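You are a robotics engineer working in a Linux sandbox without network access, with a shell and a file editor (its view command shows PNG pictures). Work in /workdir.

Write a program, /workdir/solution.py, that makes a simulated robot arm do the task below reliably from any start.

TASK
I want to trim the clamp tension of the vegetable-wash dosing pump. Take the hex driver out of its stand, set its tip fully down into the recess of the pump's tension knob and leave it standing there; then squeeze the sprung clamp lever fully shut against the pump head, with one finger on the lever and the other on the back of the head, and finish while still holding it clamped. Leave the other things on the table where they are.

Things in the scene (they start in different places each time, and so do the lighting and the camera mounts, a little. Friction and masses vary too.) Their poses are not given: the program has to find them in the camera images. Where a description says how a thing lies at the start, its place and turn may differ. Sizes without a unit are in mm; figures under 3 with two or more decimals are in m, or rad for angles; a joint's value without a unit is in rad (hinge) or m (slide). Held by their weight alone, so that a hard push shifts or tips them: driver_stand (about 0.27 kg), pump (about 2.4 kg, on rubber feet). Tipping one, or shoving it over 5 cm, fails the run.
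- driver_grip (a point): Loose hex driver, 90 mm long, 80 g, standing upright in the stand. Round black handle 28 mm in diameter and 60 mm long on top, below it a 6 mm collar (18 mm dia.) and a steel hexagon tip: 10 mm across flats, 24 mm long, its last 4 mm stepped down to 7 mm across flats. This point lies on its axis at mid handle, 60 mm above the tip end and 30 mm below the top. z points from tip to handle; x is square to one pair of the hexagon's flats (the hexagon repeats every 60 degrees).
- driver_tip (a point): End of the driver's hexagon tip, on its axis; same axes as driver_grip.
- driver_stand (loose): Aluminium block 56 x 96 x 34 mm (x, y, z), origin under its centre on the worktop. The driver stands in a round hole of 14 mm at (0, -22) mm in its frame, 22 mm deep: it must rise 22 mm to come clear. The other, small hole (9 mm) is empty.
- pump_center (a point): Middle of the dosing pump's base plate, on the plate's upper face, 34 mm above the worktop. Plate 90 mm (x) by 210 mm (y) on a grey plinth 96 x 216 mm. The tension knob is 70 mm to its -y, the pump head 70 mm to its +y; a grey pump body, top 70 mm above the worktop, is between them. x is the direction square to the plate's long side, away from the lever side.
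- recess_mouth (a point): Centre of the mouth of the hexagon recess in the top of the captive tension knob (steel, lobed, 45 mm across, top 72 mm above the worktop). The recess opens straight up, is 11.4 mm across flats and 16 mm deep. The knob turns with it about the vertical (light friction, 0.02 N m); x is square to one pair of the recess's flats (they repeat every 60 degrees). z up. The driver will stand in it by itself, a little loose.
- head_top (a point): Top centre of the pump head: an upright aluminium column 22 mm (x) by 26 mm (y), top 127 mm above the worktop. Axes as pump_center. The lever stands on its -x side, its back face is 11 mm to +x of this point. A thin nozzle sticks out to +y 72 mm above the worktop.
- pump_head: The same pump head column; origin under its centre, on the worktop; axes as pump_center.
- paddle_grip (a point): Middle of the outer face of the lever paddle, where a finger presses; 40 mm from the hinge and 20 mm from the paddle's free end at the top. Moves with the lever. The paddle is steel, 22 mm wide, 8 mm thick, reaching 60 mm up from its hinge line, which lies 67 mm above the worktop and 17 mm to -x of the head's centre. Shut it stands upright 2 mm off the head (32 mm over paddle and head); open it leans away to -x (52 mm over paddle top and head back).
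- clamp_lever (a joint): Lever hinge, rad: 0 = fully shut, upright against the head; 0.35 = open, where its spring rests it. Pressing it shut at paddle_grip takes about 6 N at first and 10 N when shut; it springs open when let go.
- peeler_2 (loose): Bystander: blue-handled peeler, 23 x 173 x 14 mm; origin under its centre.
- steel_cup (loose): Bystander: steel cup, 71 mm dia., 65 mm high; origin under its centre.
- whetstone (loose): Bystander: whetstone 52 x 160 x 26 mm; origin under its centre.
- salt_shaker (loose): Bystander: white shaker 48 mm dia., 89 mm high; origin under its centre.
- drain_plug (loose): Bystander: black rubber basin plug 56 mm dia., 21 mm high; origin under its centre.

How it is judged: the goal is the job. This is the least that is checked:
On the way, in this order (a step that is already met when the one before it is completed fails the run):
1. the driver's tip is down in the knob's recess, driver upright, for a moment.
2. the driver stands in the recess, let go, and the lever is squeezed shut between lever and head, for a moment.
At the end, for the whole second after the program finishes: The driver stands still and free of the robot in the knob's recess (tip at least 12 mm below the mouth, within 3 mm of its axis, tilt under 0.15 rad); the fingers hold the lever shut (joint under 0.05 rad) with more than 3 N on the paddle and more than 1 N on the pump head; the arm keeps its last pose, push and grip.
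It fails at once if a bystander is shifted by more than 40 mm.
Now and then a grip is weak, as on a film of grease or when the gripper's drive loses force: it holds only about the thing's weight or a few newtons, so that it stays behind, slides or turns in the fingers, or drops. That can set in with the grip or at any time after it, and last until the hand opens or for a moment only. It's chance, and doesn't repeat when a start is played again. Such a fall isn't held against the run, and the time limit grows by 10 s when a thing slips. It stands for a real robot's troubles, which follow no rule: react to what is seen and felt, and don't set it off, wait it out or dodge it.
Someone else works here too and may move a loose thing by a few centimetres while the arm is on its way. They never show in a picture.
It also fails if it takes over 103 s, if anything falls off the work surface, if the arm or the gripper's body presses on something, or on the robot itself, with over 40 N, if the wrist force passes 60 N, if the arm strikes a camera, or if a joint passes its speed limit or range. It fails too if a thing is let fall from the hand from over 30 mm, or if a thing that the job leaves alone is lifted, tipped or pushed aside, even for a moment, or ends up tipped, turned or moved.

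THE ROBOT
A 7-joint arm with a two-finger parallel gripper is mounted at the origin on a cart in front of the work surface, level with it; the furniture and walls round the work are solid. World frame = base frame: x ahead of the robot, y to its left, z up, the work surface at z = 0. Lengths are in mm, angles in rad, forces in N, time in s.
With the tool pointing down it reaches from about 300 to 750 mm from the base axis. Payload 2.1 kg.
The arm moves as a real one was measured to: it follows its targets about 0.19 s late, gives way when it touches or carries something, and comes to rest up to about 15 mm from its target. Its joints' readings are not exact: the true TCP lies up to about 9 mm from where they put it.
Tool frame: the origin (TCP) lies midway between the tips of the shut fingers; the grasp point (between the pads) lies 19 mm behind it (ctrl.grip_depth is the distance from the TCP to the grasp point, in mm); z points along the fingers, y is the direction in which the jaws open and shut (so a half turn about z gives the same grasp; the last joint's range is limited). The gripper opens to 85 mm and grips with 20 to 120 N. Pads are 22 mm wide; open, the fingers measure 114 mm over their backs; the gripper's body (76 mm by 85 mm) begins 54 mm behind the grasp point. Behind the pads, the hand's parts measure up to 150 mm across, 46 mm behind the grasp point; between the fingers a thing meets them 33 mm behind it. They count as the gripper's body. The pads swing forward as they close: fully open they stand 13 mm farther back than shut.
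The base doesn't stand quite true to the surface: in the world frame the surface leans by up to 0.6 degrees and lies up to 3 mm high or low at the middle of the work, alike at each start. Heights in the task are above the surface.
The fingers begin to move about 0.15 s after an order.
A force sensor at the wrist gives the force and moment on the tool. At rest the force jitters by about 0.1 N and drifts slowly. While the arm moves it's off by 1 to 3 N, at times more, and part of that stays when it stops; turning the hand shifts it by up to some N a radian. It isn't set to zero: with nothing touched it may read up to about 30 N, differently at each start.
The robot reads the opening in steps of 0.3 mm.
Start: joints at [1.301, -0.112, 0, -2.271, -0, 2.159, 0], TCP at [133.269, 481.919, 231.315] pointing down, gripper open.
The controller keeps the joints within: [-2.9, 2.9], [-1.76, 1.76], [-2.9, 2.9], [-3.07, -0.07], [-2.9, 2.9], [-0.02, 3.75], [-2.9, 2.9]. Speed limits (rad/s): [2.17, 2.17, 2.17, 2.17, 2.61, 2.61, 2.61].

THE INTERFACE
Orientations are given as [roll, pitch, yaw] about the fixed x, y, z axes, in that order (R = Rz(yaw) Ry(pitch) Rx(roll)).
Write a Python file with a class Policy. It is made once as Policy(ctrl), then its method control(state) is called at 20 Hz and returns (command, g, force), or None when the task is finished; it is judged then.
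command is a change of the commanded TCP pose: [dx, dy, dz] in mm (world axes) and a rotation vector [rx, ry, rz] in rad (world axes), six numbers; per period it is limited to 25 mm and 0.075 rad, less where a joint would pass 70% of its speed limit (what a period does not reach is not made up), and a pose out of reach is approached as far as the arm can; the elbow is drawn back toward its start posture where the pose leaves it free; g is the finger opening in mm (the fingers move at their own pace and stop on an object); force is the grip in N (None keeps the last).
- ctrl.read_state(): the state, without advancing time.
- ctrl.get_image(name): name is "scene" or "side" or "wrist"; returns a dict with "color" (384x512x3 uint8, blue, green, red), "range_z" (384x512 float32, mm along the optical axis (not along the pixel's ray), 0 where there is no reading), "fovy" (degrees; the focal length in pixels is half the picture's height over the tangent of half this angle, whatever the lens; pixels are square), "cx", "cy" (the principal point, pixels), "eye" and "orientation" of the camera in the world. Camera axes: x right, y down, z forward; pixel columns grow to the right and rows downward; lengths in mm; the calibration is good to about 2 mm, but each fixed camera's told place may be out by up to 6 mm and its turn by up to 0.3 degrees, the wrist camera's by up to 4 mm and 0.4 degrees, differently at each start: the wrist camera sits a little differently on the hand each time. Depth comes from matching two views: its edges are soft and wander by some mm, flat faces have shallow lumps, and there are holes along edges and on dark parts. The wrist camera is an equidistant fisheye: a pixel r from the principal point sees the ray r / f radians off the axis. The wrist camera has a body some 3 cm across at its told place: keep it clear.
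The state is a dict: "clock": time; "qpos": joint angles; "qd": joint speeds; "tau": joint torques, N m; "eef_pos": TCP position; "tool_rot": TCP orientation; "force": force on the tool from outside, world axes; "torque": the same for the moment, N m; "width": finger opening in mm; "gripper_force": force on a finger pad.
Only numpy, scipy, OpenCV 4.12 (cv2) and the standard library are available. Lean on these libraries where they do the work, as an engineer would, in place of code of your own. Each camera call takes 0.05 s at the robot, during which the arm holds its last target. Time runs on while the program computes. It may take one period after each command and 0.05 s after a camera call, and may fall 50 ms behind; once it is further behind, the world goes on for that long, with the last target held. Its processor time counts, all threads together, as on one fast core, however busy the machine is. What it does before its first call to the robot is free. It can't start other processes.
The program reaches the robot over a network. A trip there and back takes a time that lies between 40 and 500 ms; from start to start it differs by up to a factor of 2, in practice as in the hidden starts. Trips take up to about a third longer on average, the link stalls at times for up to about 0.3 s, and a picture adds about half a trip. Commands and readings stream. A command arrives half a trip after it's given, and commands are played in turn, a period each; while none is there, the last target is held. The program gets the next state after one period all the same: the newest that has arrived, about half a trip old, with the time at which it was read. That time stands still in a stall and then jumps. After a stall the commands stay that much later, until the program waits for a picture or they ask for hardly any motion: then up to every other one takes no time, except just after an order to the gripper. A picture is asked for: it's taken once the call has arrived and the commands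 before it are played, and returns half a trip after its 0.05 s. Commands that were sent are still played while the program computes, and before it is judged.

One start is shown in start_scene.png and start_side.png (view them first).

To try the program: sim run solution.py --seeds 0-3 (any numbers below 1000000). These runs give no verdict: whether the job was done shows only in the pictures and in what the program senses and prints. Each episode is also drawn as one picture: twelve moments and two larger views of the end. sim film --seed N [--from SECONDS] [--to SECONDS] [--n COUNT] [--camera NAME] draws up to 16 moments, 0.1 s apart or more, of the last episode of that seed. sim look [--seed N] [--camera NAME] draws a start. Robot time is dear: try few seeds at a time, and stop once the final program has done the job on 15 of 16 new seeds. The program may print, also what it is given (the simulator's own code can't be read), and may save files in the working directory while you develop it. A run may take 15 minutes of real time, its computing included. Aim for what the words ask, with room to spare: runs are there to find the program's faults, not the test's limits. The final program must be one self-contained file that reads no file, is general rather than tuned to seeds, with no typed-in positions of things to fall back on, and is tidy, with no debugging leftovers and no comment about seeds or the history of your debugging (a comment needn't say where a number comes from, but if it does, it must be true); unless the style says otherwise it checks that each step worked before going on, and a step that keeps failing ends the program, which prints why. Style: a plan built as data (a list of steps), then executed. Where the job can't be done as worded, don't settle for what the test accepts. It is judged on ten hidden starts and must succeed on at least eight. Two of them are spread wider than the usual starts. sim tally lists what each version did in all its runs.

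```bash
cd /workdir; ls -la; sim --help; sim run --help; nproc; python3 -V
```

View /workdir/start_scene.png

View /workdir/start_side.png

```text
total 560
drwxr-xr-x  3 agent agent   4096 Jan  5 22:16 .
drwxr-xr-x 23 root  root    4096 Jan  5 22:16 ..
drwxr-xr-x  2 agent agent   4096 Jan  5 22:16 pics
-rw-r--r--  1 agent agent 242343 Jan  1  1970 start_scene.png
-rw-r--r--  1 agent agent 311912 Jan  1  1970 start_side.png
usage: sim [-h] {run,look,film,tally} ...

positional arguments:
  {run,look,film,tally}

options:
  -h, --help            show this help message and exit
usage: sim run [-h] [--seeds SEEDS] [--film] program

positional arguments:
  program

options:
  -h, --help     show this help message and exit
  --seeds SEEDS
  --film
4
Python 3.13.15
```

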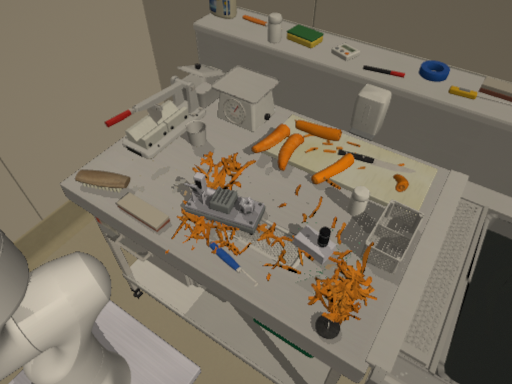

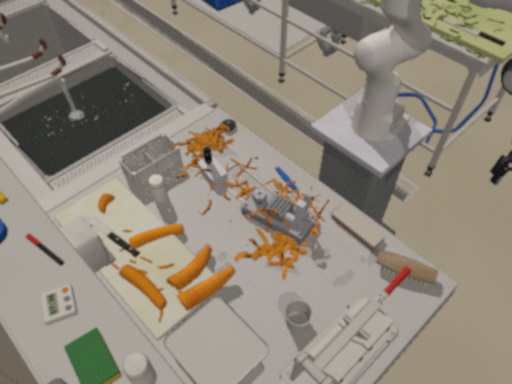

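```bash
cd /workdir; sim look --help; sim film --help; sim tally; for s in 1 2 3; do sim look --seed $s; done; sim look --seed 1 --camera wrist; ls pics; python3 -c "import matplotlib; print(matplotlib.__version__)"; python3 -c "import scipy,cv2;print(scipy.__version__)"
```

```text
usage: sim look [-h] [--seed SEED] [--camera CAMERA]

options:
  -h, --help       show this help message and exit
  --seed SEED
  --camera CAMERA
usage: sim film [-h] [--seed SEED] [--from START] [--to STOP] [--n N]
                [--camera CAMERA]

options:
  -h, --help       show this help message and exit
  --seed SEED
  --from START
  --to STOP
  --n N
  --camera CAMERA
no runs yet
picture: /workdir/pics/look_1.png
picture: /workdir/pics/look_2.png
picture: /workdir/pics/look_3.png
picture: /workdir/pics/look_4.png
look_1.png
look_2.png
look_3.png
look_4.png
1.16.1
Traceback (most recent call last):
  File "<string>", line 1, in <module>
    import matplotlib; print(matplotlib.__version__)
    ^^^^^^^^^^^^^^^^^
ModuleNotFoundError: No module named 'matplotlib'
```

View /workdir/pics/look_1.png

View /workdir/pics/look_2.png

View /workdir/pics/look_3.png

View /workdir/pics/look_4.png

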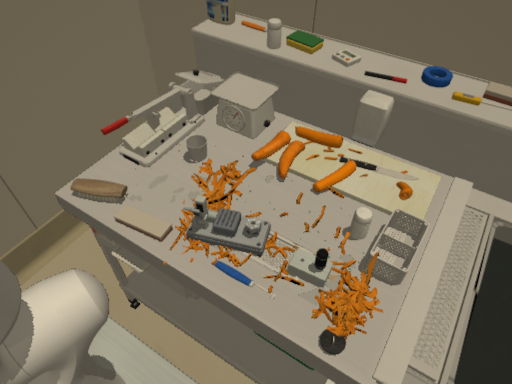

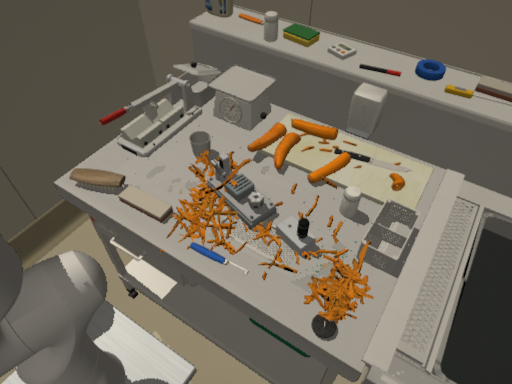

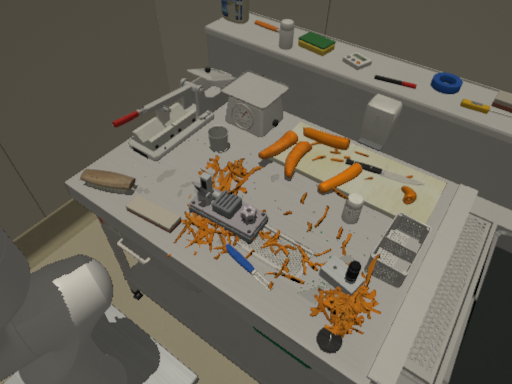

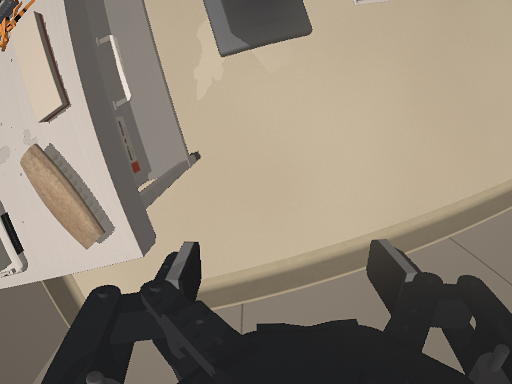

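```bash
cd /workdir; mkdir -p data; cat > probe0.py <<'E'
import numpy as np, pickle, time, glob
class Policy:
    def __init__(s, ctrl): s.c=ctrl
    def control(s, st):
        d={n:s.c.get_image(n) for n in ("scene","side","wrist")}
        d['state']=st
        print(st, s.c.grip_depth, s.c.read_state()['clock'])
        for n in ("scene","side","wrist"): print(n,{k:v for k,v in d[n].items() if k not in('color','range_z')})
        pickle.dump(d,open('data/p0_%d.pkl'%int(abs(d['scene']['eye'][0]*1000)),'wb'))
        return None
E
sim run probe0.py --seeds 0-5; ls -la data
```

```text
seed 0: ran (3.31 s)
  peaks (forces smoothed over 0.04 s; joint_speed as a share of its limit): {'wrist_N': 0.03, 'joint_speed': 0.0}
  printed:
    {'clock': 0.0, 'qpos': array([ 1.30097856e+00, -1.10822577e-01,  4.09054040e-05, -2.27349360e+00,
           -2.35226418e-07,  2.15908140e+00,  4.03812300e-05]), 'qd': array([-3.31714630e-03, -1.37430536e-03, -2.83860386e-03,  3.90292507e-05,
            1.73879621e-03,  5.26060602e-03,  3.61911724e-04]), 'tau': array([  0.03612319, -26.3974141 ,  -0.06976456,  22.88757388,
             0.578441  ,   2.57277574,   0.08230905]), 'eef_pos': array([132.92482229, 480.70722738, 229.69756568]), 'tool_rot': array([3.14158779, 0.00358962, 1.30097895]), 'force': array([ 3.2443716 ,  5.96734656, -9.97818783]), 'torque': array([ 0.15391612, -0.19817904, -0.07029971]), 'gripper_force': 0.0, 'width': 85.412} 18.700000000000003 1.8083
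    scene {'fovy': 54.051249888116274, 'cx': 253.76865537828587, 'cy': 192.82982266663794, 'eye': array([-7.25765376e-01, -3.97434636e+02,  8.41703218e+02]), 'orientation': array([-2.41115541,  0.01853496, -1.00732415])}
    side {'fovy': 45.56407472248478, 'cx': 252.06693751511335, 'cy': 192.73623800176833, 'eye': array([1095.09253657,  617.15055513, 1121.49900455]), 'orientation': array([-2.45149977,  0.01048049,  2.43850124])}
    wrist {'fovy': 65.70646984690485, 'cx': 254.11197672894014, 'cy': 191.32291243775532, 'eye': array([132.73340816, 409.95524029, 372.21784446]), 'orientation': array([ 2.86899917e+00, -8.07700484e-04,  2.87195119e+00])}
seed 1: ran (3.73 s)
  peaks (forces smoothed over 0.04 s; joint_speed as a share of its limit): {'wrist_N': 0.03, 'joint_speed': 0.0}
  printed:
    {'clock': 0.0, 'qpos': array([ 1.30100449e+00, -1.10798815e-01,  4.74656961e-06, -2.27351941e+00,
            7.08910169e-06,  2.15914999e+00, -1.08672627e-05]), 'qd': array([-0.00285618, -0.00020362,  0.00317555,  0.00276606,  0.00213449,
            0.00286785,  0.00126502]), 'tau': array([  0.03668548, -26.39323014,  -0.06775318,  22.89255442,
             0.58216803,   2.57438268,   0.08224354]), 'eef_pos': array([132.92947675, 480.71194709, 229.68002312]), 'tool_rot': array([-3.14158726,  0.00357061,  1.30101614]), 'force': array([ 0.81450229, -5.88016526, -2.57817267]), 'torque': array([-0.0643784 ,  0.01092304, -0.06187144]), 'gripper_force': 0.0, 'width': 85.412} 18.700000000000003 2.175
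    scene {'fovy': 54.051249888116274, 'cx': 253.76865537828587, 'cy': 192.82982266663794, 'eye': array([  15.44475119, -379.0344602 ,  844.26819119]), 'orientation': array([-2.39786932e+00, -1.46533563e-03, -9.92188967e-01])}
    side {'fovy': 45.56407472248478, 'cx': 252.06693751511335, 'cy': 192.73623800176833, 'eye': array([1112.669644  ,  622.27806775, 1144.67585517]), 'orientation': array([-2.45645653,  0.00991668,  2.4315947 ])}
    wrist {'fovy': 65.70646984690485, 'cx': 254.11197672894014, 'cy': 191.32291243775532, 'eye': array([132.73465635, 409.95475964, 372.21828263]), 'orientation': array([ 2.86899926e+00, -8.07790450e-04,  2.87195096e+00])}
seed 2: ran (3.71 s)
  peaks (forces smoothed over 0.04 s; joint_speed as a share of its limit): {'wrist_N': 0.03, 'joint_speed': 0.0}
  printed:
    {'clock': 0.0, 'qpos': array([ 1.30103939e+00, -1.10797928e-01,  2.14223799e-05, -2.27349602e+00,
           -2.11198891e-05,  2.15917079e+00,  6.41216639e-06]), 'qd': array([ 0.00180017,  0.0010541 ,  0.00166116, -0.00225908,  0.00174535,
            0.00125941,  0.0002906 ]), 'tau': array([  0.03604771, -26.39707054,  -0.07400644,  22.88752825,
             0.57958725,   2.5730597 ,   0.07778343]), 'eef_pos': array([132.91412055, 480.73250666, 229.69195601]), 'tool_rot': array([3.14157274, 0.0035273 , 1.30106598]), 'force': array([-0.24497229, -2.08341018, -8.61392639]), 'torque': array([ 0.06592565,  0.12588302, -0.0336583 ]), 'gripper_force': 0.0, 'width': 85.412} 18.700000000000003 2.1583
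    scene {'fovy': 54.051249888116274, 'cx': 253.76865537828587, 'cy': 192.82982266663794, 'eye': array([  -5.39264732, -397.6842471 ,  850.29594775]), 'orientation': array([-2.41025448, -0.00590832, -0.98953791])}
    side {'fovy': 45.56407472248478, 'cx': 252.06693751511335, 'cy': 192.73623800176833, 'eye': array([1117.74981316,  617.19671266, 1139.79376402]), 'orientation': array([-2.4719808 ,  0.01692887,  2.41259133])}
    wrist {'fovy': 65.70646984690485, 'cx': 254.11197672894014, 'cy': 191.32291243775532, 'eye': array([132.73474324, 409.95609458, 372.21972747]), 'orientation': array([ 2.86899925e+00, -8.07687910e-04,  2.87195096e+00])}
seed 3: ran (3.09 s)
  peaks (forces smoothed over 0.04 s; joint_speed as a share of its limit): {'wrist_N': 0.03, 'joint_speed': 0.0}
  printed:
    {'clock': 0.0, 'qpos': array([ 1.30101424e+00, -1.10802593e-01, -4.47430521e-06, -2.27349896e+00,
            4.19853756e-05,  2.15913632e+00,  1.45879877e-05]), 'qd': array([ 0.00015473,  0.00167624, -0.00085002, -0.00152513,  0.00021813,
           -0.00144293, -0.00012048]), 'tau': array([  0.04029553, -26.39528385,  -0.07182204,  22.88370723,
             0.57947847,   2.57548818,   0.08311675]), 'eef_pos': array([132.92429593, 480.71885247, 229.68995352]), 'tool_rot': array([-3.14155737,  0.00356005,  1.30097191]), 'force': array([2.87478748, 0.12059905, 0.52660324]), 'torque': array([ 0.00302436, -0.04229307, -0.02482288]), 'gripper_force': 0.0, 'width': 85.412} 18.700000000000003 1.6083
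    scene {'fovy': 54.051249888116274, 'cx': 253.76865537828587, 'cy': 192.82982266663794, 'eye': array([   4.15938599, -385.98331853,  854.4935895 ]), 'orientation': array([-2.40340467, -0.0241874 , -0.94566832])}
    side {'fovy': 45.56407472248478, 'cx': 252.06693751511335, 'cy': 192.73623800176833, 'eye': array([1094.70316433,  614.72064987, 1136.49956078]), 'orientation': array([-2.48071057, -0.00896077,  2.45678562])}
    wrist {'fovy': 65.70646984690485, 'cx': 254.11197672894014, 'cy': 191.32291243775532, 'eye': array([132.73357812, 409.95526618, 372.21800099]), 'orientation': array([ 2.86899923e+00, -8.07674998e-04,  2.87195112e+00])}
seed 4: ran (3.73 s)
  peaks (forces smoothed over 0.04 s; joint_speed as a share of its limit): {'wrist_N': 0.03, 'joint_speed': 0.0}
  printed:
    {'clock': 0.0, 'qpos': array([ 1.30101060e+00, -1.10797724e-01,  1.41007682e-05, -2.27347817e+00,
            1.24976613e-05,  2.15913456e+00, -4.16771368e-05]), 'qd': array([-0.00107628, -0.00146862, -0.00167512,  0.00078247,  0.00142713,
           -0.00015636, -0.00012865]), 'tau': array([  0.0375492 , -26.40045664,  -0.073351  ,  22.88829554,
             0.57757513,   2.57856781,   0.07676987]), 'eef_pos': array([132.92471448, 480.72689939, 229.69676199]), 'tool_rot': array([-3.14158369,  0.00354589,  1.30105935]), 'force': array([-7.30457609, -0.7311622 , -2.14042003]), 'torque': array([ 0.01092117,  0.22251287, -0.07514319]), 'gripper_force': 0.0, 'width': 85.412} 18.700000000000003 2.1667
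    scene {'fovy': 54.051249888116274, 'cx': 253.76865537828587, 'cy': 192.82982266663794, 'eye': array([  10.64497847, -375.10664259,  865.89940605]), 'orientation': array([-2.42943912, -0.00804142, -1.00100745])}
    side {'fovy': 45.56407472248478, 'cx': 252.06693751511335, 'cy': 192.73623800176833, 'eye': array([1101.6866469 ,  623.55173056, 1145.22802779]), 'orientation': array([-2.45799976, -0.01561465,  2.4914542 ])}
    wrist {'fovy': 65.70646984690485, 'cx': 254.11197672894014, 'cy': 191.32291243775532, 'eye': array([132.7352532 , 409.95421362, 372.21820735]), 'orientation': array([ 2.86899926e+00, -8.07790450e-04,  2.87195096e+00])}
seed 5: ran (3.45 s)
  peaks (forces smoothed over 0.04 s; joint_speed as a share of its limit): {'wrist_N': 0.03, 'joint_speed': 0.0}
  printed:
    {'clock': 0.0, 'qpos': array([ 1.30101619e+00, -1.10825216e-01,  7.35894028e-06, -2.27353850e+00,
            1.74230886e-05,  2.15910198e+00, -4.95301355e-05]), 'qd': array([-1.71101498e-03, -2.86306153e-03,  7.30641519e-04, -1.01110443e-05,
            1.60761903e-03, -3.50066676e-03, -1.95630159e-03]), 'tau': array([  0.03929432, -26.40147286,  -0.06951633,  22.88178138,
             0.57682013,   2.57202062,   0.08401646]), 'eef_pos': array([132.91575833, 480.69613831, 229.6803887 ]), 'tool_rot': array([-3.14157883,  0.00361131,  1.30106337]), 'force': array([ 1.25389855, -6.97817785, -1.40480894]), 'torque': array([-0.40491592, -0.12934233,  0.29511349]), 'gripper_force': 0.0, 'width': 85.412} 18.700000000000003 1.9333
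    scene {'fovy': 54.051249888116274, 'cx': 253.76865537828587, 'cy': 192.82982266663794, 'eye': array([   6.17672147, -369.76790267,  842.80961235]), 'orientation': array([-2.37970866,  0.00392148, -1.01605257])}
    side {'fovy': 45.56407472248478, 'cx': 252.06693751511335, 'cy': 192.73623800176833, 'eye': array([1123.62863098,  612.00150285, 1130.61852454]), 'orientation': array([-2.4650177 ,  0.01635   ,  2.38185723])}
    wrist {'fovy': 65.70646984690485, 'cx': 254.11197672894014, 'cy': 191.32291243775532, 'eye': array([132.73384001, 409.95643724, 372.21938714]), 'orientation': array([ 2.86899923e+00, -8.07718186e-04,  2.87195104e+00])}
6 run
total 24224
drwxr-xr-x 2 agent agent    4096 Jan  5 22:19 .
drwxr-xr-x 4 agent agent    4096 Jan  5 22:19 ..
-rw-r--r-- 1 agent agent 4130366 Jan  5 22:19 p0_10644.pkl
-rw-r--r-- 1 agent agent 4130366 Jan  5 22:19 p0_15444.pkl
-rw-r--r-- 1 agent agent 4130366 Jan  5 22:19 p0_4159.pkl
-rw-r--r-- 1 agent agent 4130366 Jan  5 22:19 p0_5392.pkl
-rw-r--r-- 1 agent agent 4130366 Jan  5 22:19 p0_6176.pkl
-rw-r--r-- 1 agent agent 4130366 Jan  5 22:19 p0_725.pkl
```

```bash
cd /workdir; cat > util.py <<'E'
import numpy as np, cv2, pickle, glob
from scipy.spatial.transform import Rotation as Rot
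def R(e): return Rot.from_euler('xyz',e).as_matrix()
def cloud(im,fish=False):
    h,w=im['range_z'].shape; f=h/2/np.tan(np.radians(im['fovy'])/2)
    u,v=np.meshgrid((np.arange(w)-im['cx'])/f,(np.arange(h)-im['cy'])/f)
    if fish:
        r=np.hypot(u,v)+1e-9; k=np.tan(r)/r; u=u*k; v=v*k
    z=im['range_z']; P=np.stack([u*z,v*z,z],-1)@R(im['orientation']).T+im['eye']
    return P,z>0
def proj(im,P,fish=True):
    f=192/np.tan(np.radians(im['fovy'])/2)
    q=(P-im['eye'])@R(im['orientation'])
    r=np.hypot(q[...,0],q[...,1])+1e-9
    k=np.arctan2(r,q[...,2])/r if fish else 1/q[...,2]
    return np.stack([im['cx']+f*k*q[...,0],im['cy']+f*k*q[...,1]],-1)
def topview(P,C,x0=250,x1=850,y0=-400,y1=400,res=2,zmax=140):
    H=np.full((int((x1-x0)/res),int((y1-y0)/res)),-50.);I=np.zeros(H.shape+(3,),np.uint8)
    i=((x1-P[:,0])/res).astype(int);j=((y1-P[:,1])/res).astype(int)
    m=(i>=0)&(i<H.shape[0])&(j>=0)&(j<H.shape[1])&(P[:,2]<200)&(P[:,2]>-30)
    o=np.argsort(P[m,2]);i,j=i[m][o],j[m][o]
    H[i,j]=P[m,2][o];I[i,j]=C[m][o]
    V=cv2.applyColorMap(np.clip((H+10)/(zmax+10)*255,0,255).astype(np.uint8),cv2.COLORMAP_TURBO);V[H==-50]=0
    return V,I
E
cat > v.py <<'E'
from util import *
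rows=[]
for f in sorted(glob.glob('data/p0*'))[:3]:
    d=pickle.load(open(f,'rb'));r=[]
    for n in('scene','side'):
        P,m=cloud(d[n]);V,I=topview(P[m],d[n]['color'][m],res=3);r+=[V]
        if n=='scene': r+=[I]
    rows.append(np.hstack(r))
cv2.imwrite('pics/v.png',cv2.resize(np.vstack(rows),None,fx=2,fy=2,interpolation=0))
s=d['state'];w=d['wrist'];Rt=R(s['tool_rot']);print(Rt.T@(w['eye']-s['eef_pos']),Rt.T@R(w['orientation']))
E
python3 v.py
```

View /workdir/pics/v.png

```text
[ -68.76100926   18.67406039 -142.28481615] [[-1.85763497e-04  9.62111360e-01  2.72656736e-01]
 [-9.99999685e-01  3.16930219e-05 -7.93142535e-04]
 [-7.71732759e-04 -2.72656798e-01  9.62111051e-01]]
```

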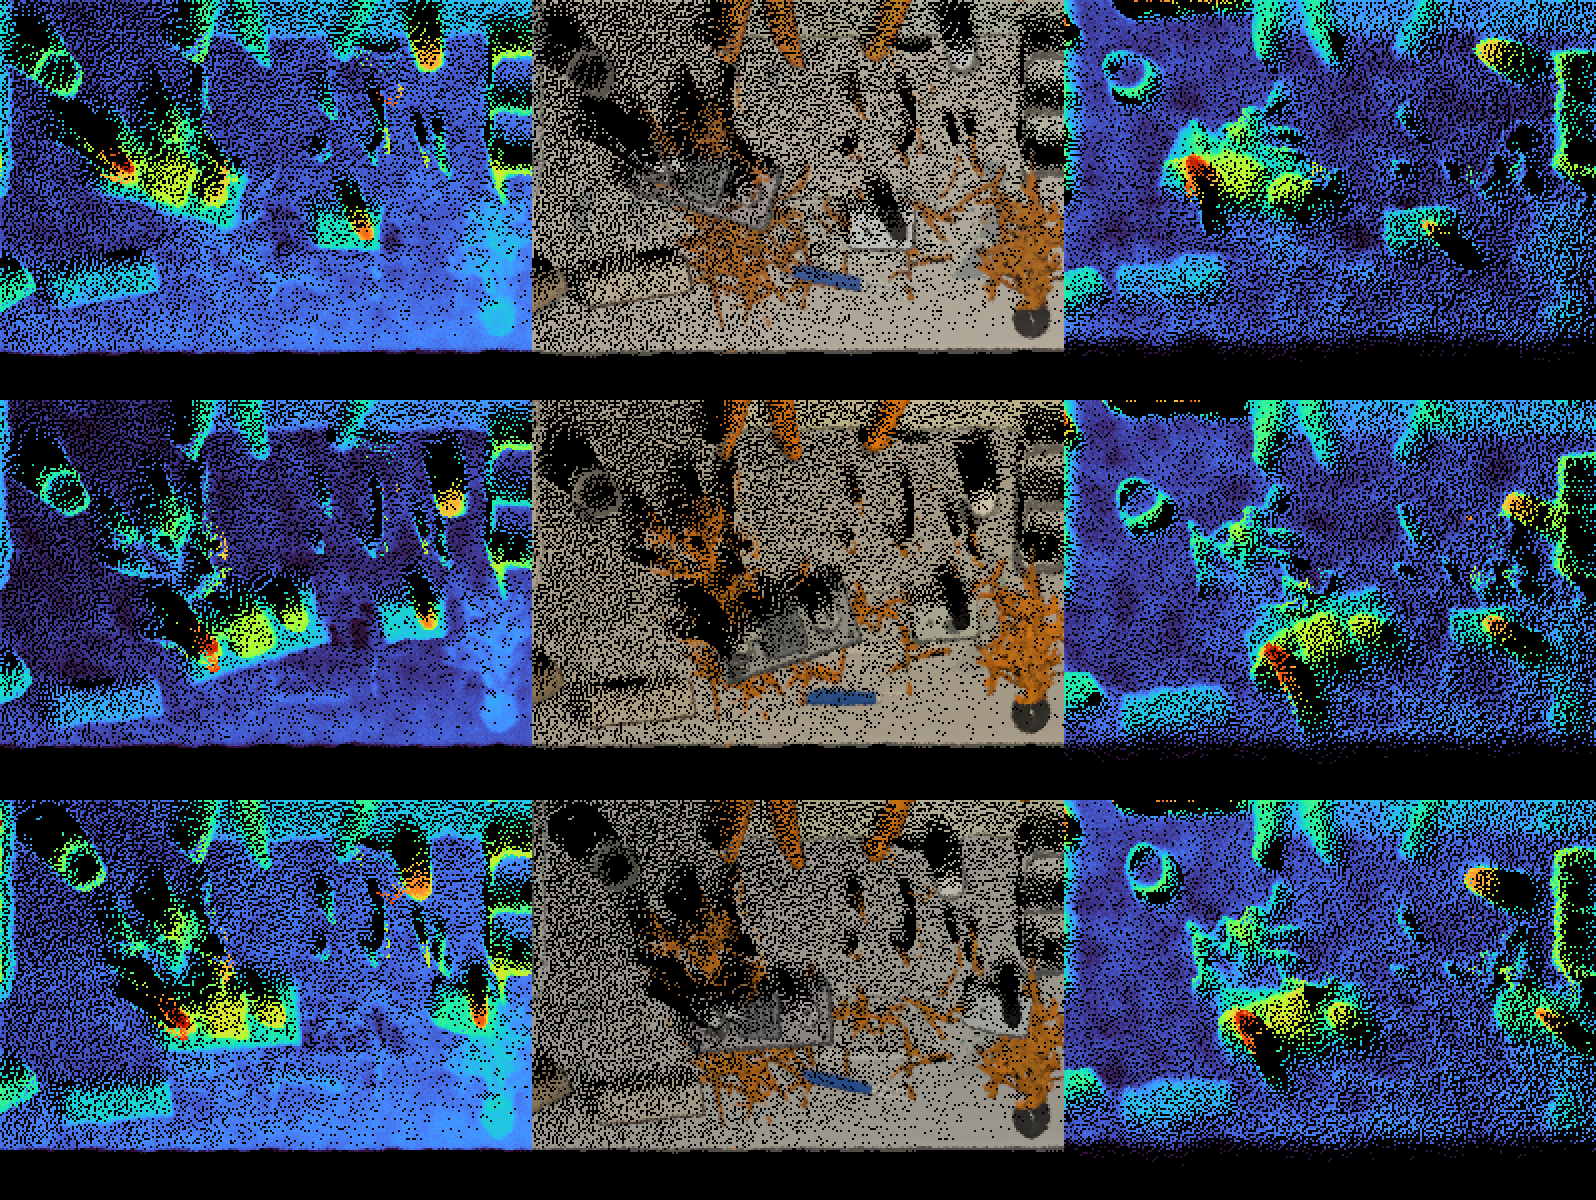

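```bash
cd /workdir; cat > probe1.py <<'E'
import numpy as np, pickle
from scipy.spatial.transform import Rotation as Rot
def down(yaw,tilt=0): return Rot.from_euler('xyz',[np.pi,0,yaw])*Rot.from_euler('y',tilt)
class Policy:
    def __init__(s, ctrl): s.c=ctrl; s.g=None; s.log=[]; s.ims=[]
    def go(s,p,r,T,hold=1.2):
        p0,r0=s.p.copy(),s.r; n=int(T*20); rv=(r*r0.inv()).as_rotvec(); a0=0
        for i in range(1,n+1):
            t=i/n;a=t*t*(3-2*t)
            s.p=p0+a*(np.array(p)-p0); s.r=Rot.from_rotvec(rv*a)*r0
            yield np.r_[(np.array(p)-p0),rv]*(a-a0); a0=a
        for i in range(int(hold*20)): yield np.zeros(6)
        print(round(s.st['clock'],2),np.round(s.p,1),np.round(s.st['eef_pos']-s.p,2),np.round((Rot.from_euler('xyz',s.st['tool_rot'])*s.r.inv()).as_rotvec(),4),s.st['force'].round(1))
    def snap(s):
        im=s.c.get_image('wrist'); im['state']=s.c.read_state(); s.ims.append(im); print('snap',s.st['clock'],im['state']['clock'])
    def run(s):
        s.p=s.st['eef_pos'].copy(); s.r=Rot.from_euler('xyz',s.st['tool_rot'])
        yield from s.go([500,20,230],down(1.57),3); s.snap()
        yield from s.go([490,85,165],down(1.87),1.5); s.snap()
        yield from s.go([520,-45,170],down(0),2); s.snap()
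        yield from s.go([520,-45,120],down(0),1); s.snap()
        yield from s.go([520,-45,120],down(0,.4),1); s.snap()
        yield from s.go([520,-243,170],down(0,0),2); s.snap()
        yield from s.go([520,-243,125],down(0,0),1); s.snap()
        yield from s.go([520,-243,125],down(0,.4),1); s.snap()
        yield from s.go([520,-150,160],down(0,0),1)
        for ax in range(3):
            for d in (10,-20,10):
                p=s.p.copy();p[ax]+=d
                yield from s.go(p,s.r,abs(d)/8,.7)
        pickle.dump((s.ims,s.log),open('data/p1.pkl','wb'))
    def control(s, st):
        s.st=st
        if s.g is None: s.g=s.run()
        c=next(s.g,None)
        s.log.append((st,s.p.copy(),s.r.as_matrix()))
        return None if c is None else (c,85,40)
E
sim run probe1.py --seeds 1
cat > v.py <<'E'
from util import *
ims,log=pickle.load(open('data/p1.pkl','rb'))
rows=[]
for im in ims:
    P,m=cloud(im,True);V=cv2.applyColorMap(np.clip((P[...,2]+10)/150*255,0,255).astype(np.uint8),cv2.COLORMAP_TURBO);V[~m]=0
    rows.append(np.hstack([im['color'],V]))
cv2.imwrite('pics/v.png',np.hstack([np.vstack(rows[:4]),np.vstack(rows[4:])]))
E
python3 v.py
```

View /workdir/pics/v.png

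```text
seed 1: ran (53.73 s)
  peaks (forces smoothed over 0.04 s; joint_speed as a share of its limit): {'wrist_N': 1.22, 'joint_speed': 0.47}
  printed:
    3.95 [500.  20. 230.] [-5.97 -0.39 -1.71] [-0.0089  0.0054 -0.0093] [ 1.1 -5.2 -3. ]
    snap 3.95 4.775
    7.47 [490.  85. 165.] [-3.06 -1.76  0.51] [-0.0163  0.0157 -0.009 ] [ 1.1 -5.5 -2.4]
    snap 7.475 8.3
    11.5 [520. -45. 170.] [-5.56 -1.15 -1.33] [-0.0135  0.0003  0.0152] [ 0.2 -5.8 -2.7]
    snap 11.5 12.3167
    14.53 [520. -45. 120.] [-3.35 -1.19 -0.03] [-0.0131  0.0148  0.0127] [-0.1 -5.5 -2.5]
    snap 14.525 15.35
    17.55 [520. -45. 120.] [ 0.21  0.96 -6.8 ] [ 0.0024  0.0222 -0.0052] [-0.  -5.6 -2.9]
    snap 17.55 18.3667
    21.57 [ 520. -243.  170.] [-0.12  5.42 -2.6 ] [ 0.0021 -0.0192 -0.0159] [ 0.2 -5.8 -2.6]
    snap 21.5667 22.3833
    24.57 [ 520. -243.  125.] [-1.56  5.37 -0.25] [ 0.0134  0.0086 -0.0123] [-0.2 -5.8 -2.6]
    snap 24.575 25.4
    27.6 [ 520. -243.  125.] [ 1.39  2.59 -6.44] [ 0.0124  0.0186 -0.0006] [-0.1 -5.8 -3. ]
    snap 27.6 28.4167
    30.62 [ 520. -150.  160.] [-1.4   4.73 -2.22] [ 0.0102 -0.0199  0.0039] [ 0.3 -5.4 -2.4]
    32.57 [ 530. -150.  160.] [-1.48  4.28 -2.05] [ 0.0088 -0.0203  0.006 ] [-0.3 -5.7 -2.4]
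    35.76 [ 510. -150.  160.] [ 6.05  2.   -5.63] [ 0.0098 -0.0052 -0.0034] [-0.1 -5.7 -2.4]
    37.72 [ 520. -150.  160.] [-1.44  3.88 -3.9 ] [ 0.0085 -0.009   0.0014] [ 0.2 -5.6 -2.7]
    39.67 [ 520. -140.  160.] [ 0.86  2.34 -3.91] [ 0.0086 -0.0088  0.0066] [-0.  -5.6 -2.3]
    42.87 [ 520. -160.  160.] [-1.15  7.92 -2.21] [ 0.0049 -0.0121 -0.0153] [-0.4 -5.8 -2.8]
    44.82 [ 520. -150.  160.] [-0.29  0.86 -2.2 ] [ 0.0052 -0.0122 -0.0096] [ 0.1 -6.  -3.1]
    46.77 [ 520. -150.  170.] [ 2.27  0.23 -7.92] [ 0.0049 -0.0137 -0.0094] [ 0.  -6.  -2.5]
    49.96 [ 520. -150.  150.] [-2.46  1.6   1.13] [ 0.0107  0.0067 -0.0095] [-0.1 -6.1 -2. ]
    51.92 [ 520. -150.  160.] [-1.26  1.27 -6.77] [ 0.0095  0.0027 -0.0094] [ 0.1 -5.8 -2.1]
seed 1 drawn, picture: /workdir/pics/film_7_1.png
1 run
```

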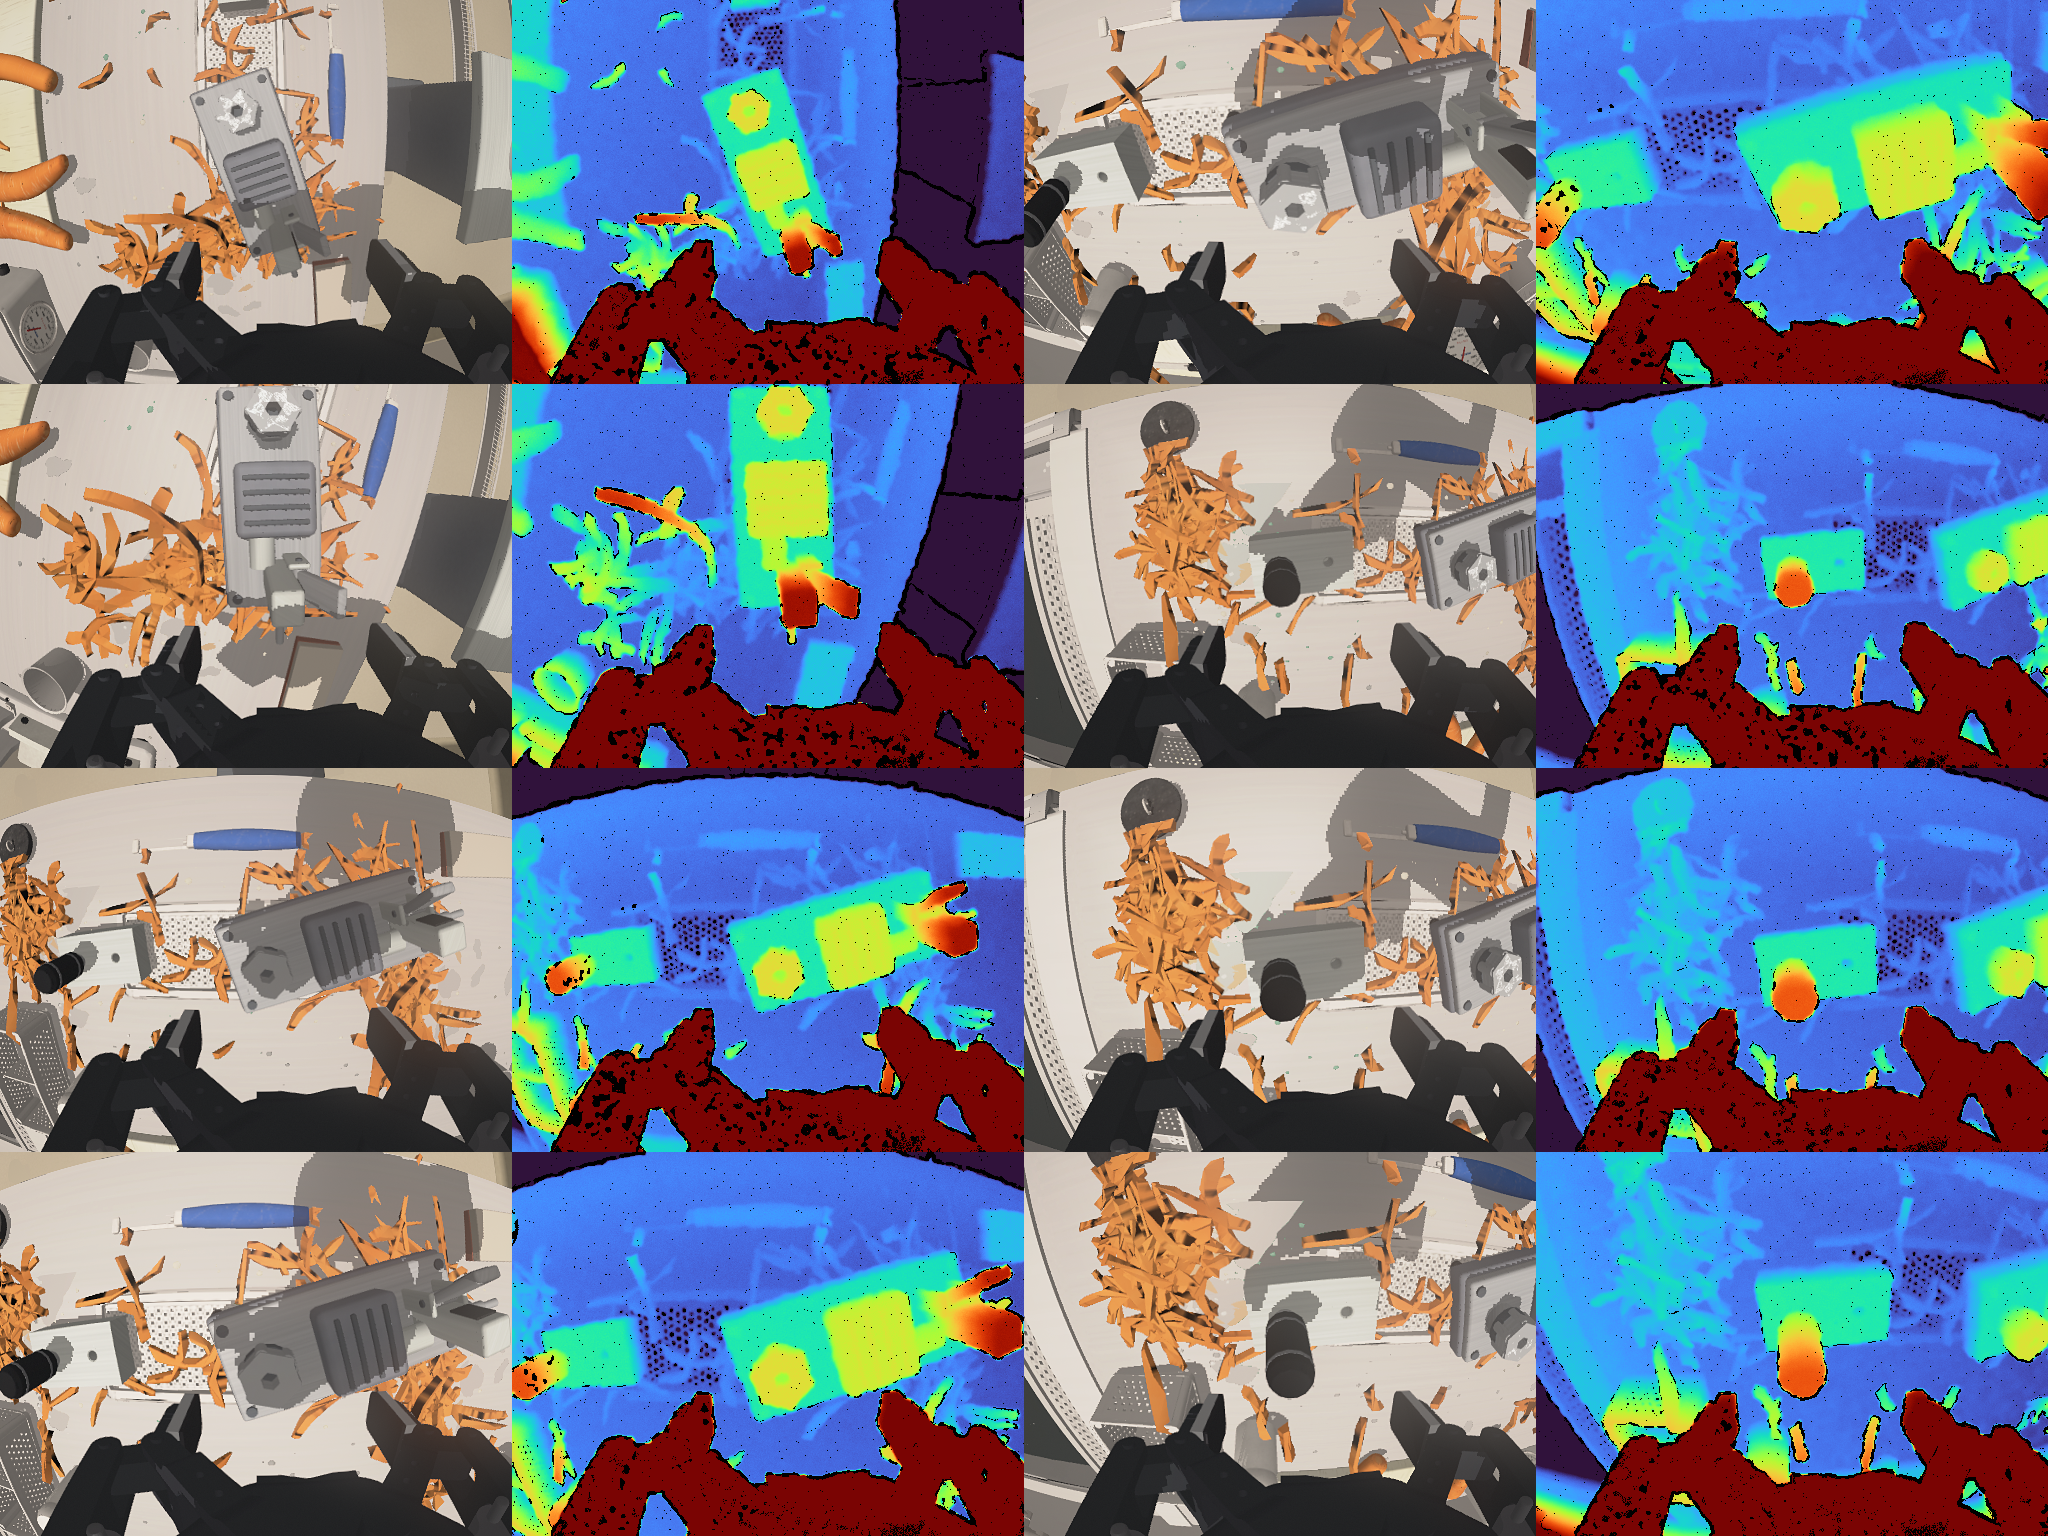

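```bash
cd /workdir; cat >> util.py <<'E'
def plot(series,fn,W=1600,H=220):
    out=[]
    cols=[(0,0,220),(0,150,0),(220,0,0),(0,150,200),(200,0,200),(150,150,0),(0,0,0)]
    for name,t,Y in series:
        Y=np.asarray(Y,float).reshape(len(t),-1);t=np.asarray(t);I=np.full((H,W,3),255,np.uint8)
        lo,hi=np.nanmin(Y),np.nanmax(Y)+1e-9
        X=lambda t:(60+(t-T0)/(T1-T0)*(W-70));T0,T1=t[0],t[-1]
        for k in range(int(T0)+1,int(T1)+1):
            cv2.line(I,(int(X(k)),0),(int(X(k)),H),(230,)*3);cv2.putText(I,str(k),(int(X(k)),H-2),0,.35,(0,0,0))
        for v in np.linspace(lo,hi,5):
            y=int(H-15-(v-lo)/(hi-lo)*(H-30));cv2.line(I,(60,y),(W,y),(230,)*3);cv2.putText(I,'%.3g'%v if abs(v)<10 else '%.1f'%v,(0,y),0,.4,(0,0,0))
        for j in range(Y.shape[1]):
            cv2.polylines(I,[np.c_[X(t),H-15-(Y[:,j]-lo)/(hi-lo)*(H-30)].astype(np.int32)],False,cols[j%7],1,16)
        cv2.putText(I,name,(70,14),0,.5,(0,0,0));out.append(I)
    cv2.imwrite(fn,np.vstack(out))
DH=[(0,333,0),(0,0,-np.pi/2),(0,316,np.pi/2),(82.5,0,np.pi/2),(-82.5,384,-np.pi/2),(0,0,np.pi/2),(88,0,np.pi/2)]
def frames(q):
    T=np.eye(4);o=[]
    for (a,d,al),th in zip(DH,q):
        c,s,ca,sa=np.cos(th),np.sin(th),np.cos(al),np.sin(al)
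        T=T@np.array([[c,-s,0,a],[s*ca,c*ca,-sa,-d*sa],[s*sa,c*sa,ca,d*ca],[0,0,0,1]]);o.append(T)
    return o
def jac(q,p):
    return np.array([np.r_[np.cross(T[:3,2],p-T[:3,3]),T[:3,2]] for T in frames(q)]).T
E
cat > v.py <<'E'
from util import *
ims,log=pickle.load(open('data/p1.pkl','rb'))
for k in (0,300,600):
    s=log[k][0];T=frames(s['qpos'])[-1];print(T[:3,:3].T@(s['eef_pos']-T[:3,3]),Rot.from_matrix(T[:3,:3].T@R(s['tool_rot'])).as_rotvec())
L=[l for l in log if l[0]['clock']>29.9]
t=[l[0]['clock'] for l in L];q=np.array([l[0]['qpos'] for l in L]);p=np.array([l[0]['eef_pos'] for l in L]);c=np.array([l[1] for l in L])
e=np.array([np.r_[l[1]-l[0]['eef_pos'],Rot.from_matrix(l[2]@R(l[0]['tool_rot']).T).as_rotvec()] for l in L])
dq=np.array([np.linalg.pinv(jac(a,b))@x for a,b,x in zip(q,p,e)])
plot([('xyz'[i],t,np.c_[c[:,i],p[:,i]]) for i in range(3)]+[('q',t,q-q[0]),('dq',t,dq),('F',t,[l[0]['force'] for l in L])],'pics/v.png')
print(np.diff([l[0]['clock'] for l in log])[:120].round(3))
cr=[]
for k,(u,v) in {0:(237,110),2:(268,205),3:(270,225),4:(270,208),1:(300,205),5:(257,200),6:(260,222),7:(265,210)}.items():
    cr.append(cv2.resize(ims[k]['color'][v-50:v+50,u-50:u+50],None,fx=4.5,fy=4.5,interpolation=0))
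cv2.imwrite('pics/v2.png',np.vstack([np.hstack(cr[:4]),np.hstack(cr[4:])]))
for im in ims:
    s=im['state'];Rt=R(s['tool_rot']);print(Rt.T@(im['eye']-s['eef_pos']))
E
python3 v.py
```

View /workdir/pics/v.png

View /workdir/pics/v2.png

```text
[ 3.40046647e-14 -6.80676407e-13  2.80400000e+02] [ 1.93044132e-15 -4.13865312e-18 -1.15315697e-16]
[-1.40655243e-13 -7.44653182e-13  2.80400000e+02] [ 1.94330640e-15 -2.29371517e-16  3.87062377e-16]
[ 3.30592939e-13 -6.41557054e-13  2.80400000e+02] [ 2.13765354e-15  6.46450849e-16 -9.33479182e-17]
[0.    0.    0.    0.    0.    0.05  0.05  0.042 0.05  0.058 0.042 0.058
 0.05  0.05  0.042 0.058 0.05  0.042 0.058 0.05  0.05  0.05  0.042 0.058
 0.05  0.05  0.05  0.05  0.05  0.05  0.05  0.05  0.042 0.058 0.05  0.05
 0.05  0.042 0.058 0.05  0.05  0.05  0.05  0.05  0.05  0.05  0.042 0.058
 0.05  0.05  0.05  0.033 0.067 0.05  0.05  0.042 0.05  0.058 0.05  0.05
 0.05  0.05  0.05  0.05  0.05  0.042 0.05  0.058 0.05  0.05  0.042 0.05
 0.058 0.05  0.042 0.058 0.05  0.05  0.05  0.042 0.05  0.058 0.05  0.05
 0.875 0.05  0.05  0.05  0.05  0.05  0.05  0.05  0.05  0.05  0.033 0.067
 0.05  0.05  0.05  0.05  0.05  0.05  0.05  0.05  0.042 0.058 0.05  0.042
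 0.058 0.05  0.05  0.05  0.042 0.058 0.05  0.05  0.042 0.05  0.05  0.058]
[ -68.54145537   18.66728413 -142.36489449]
[ -68.68480041   18.67463143 -142.26567046]
[ -68.74778308   18.6178478  -142.29420464]
[ -68.76024604   18.64862082 -142.30205427]
[ -68.74915131   18.69087627 -142.29653661]
[ -68.75451094   18.51115068 -142.31035544]
[ -68.74605364   18.57312538 -142.2929356 ]
[ -68.77156272   18.65994278 -142.26791347]
```

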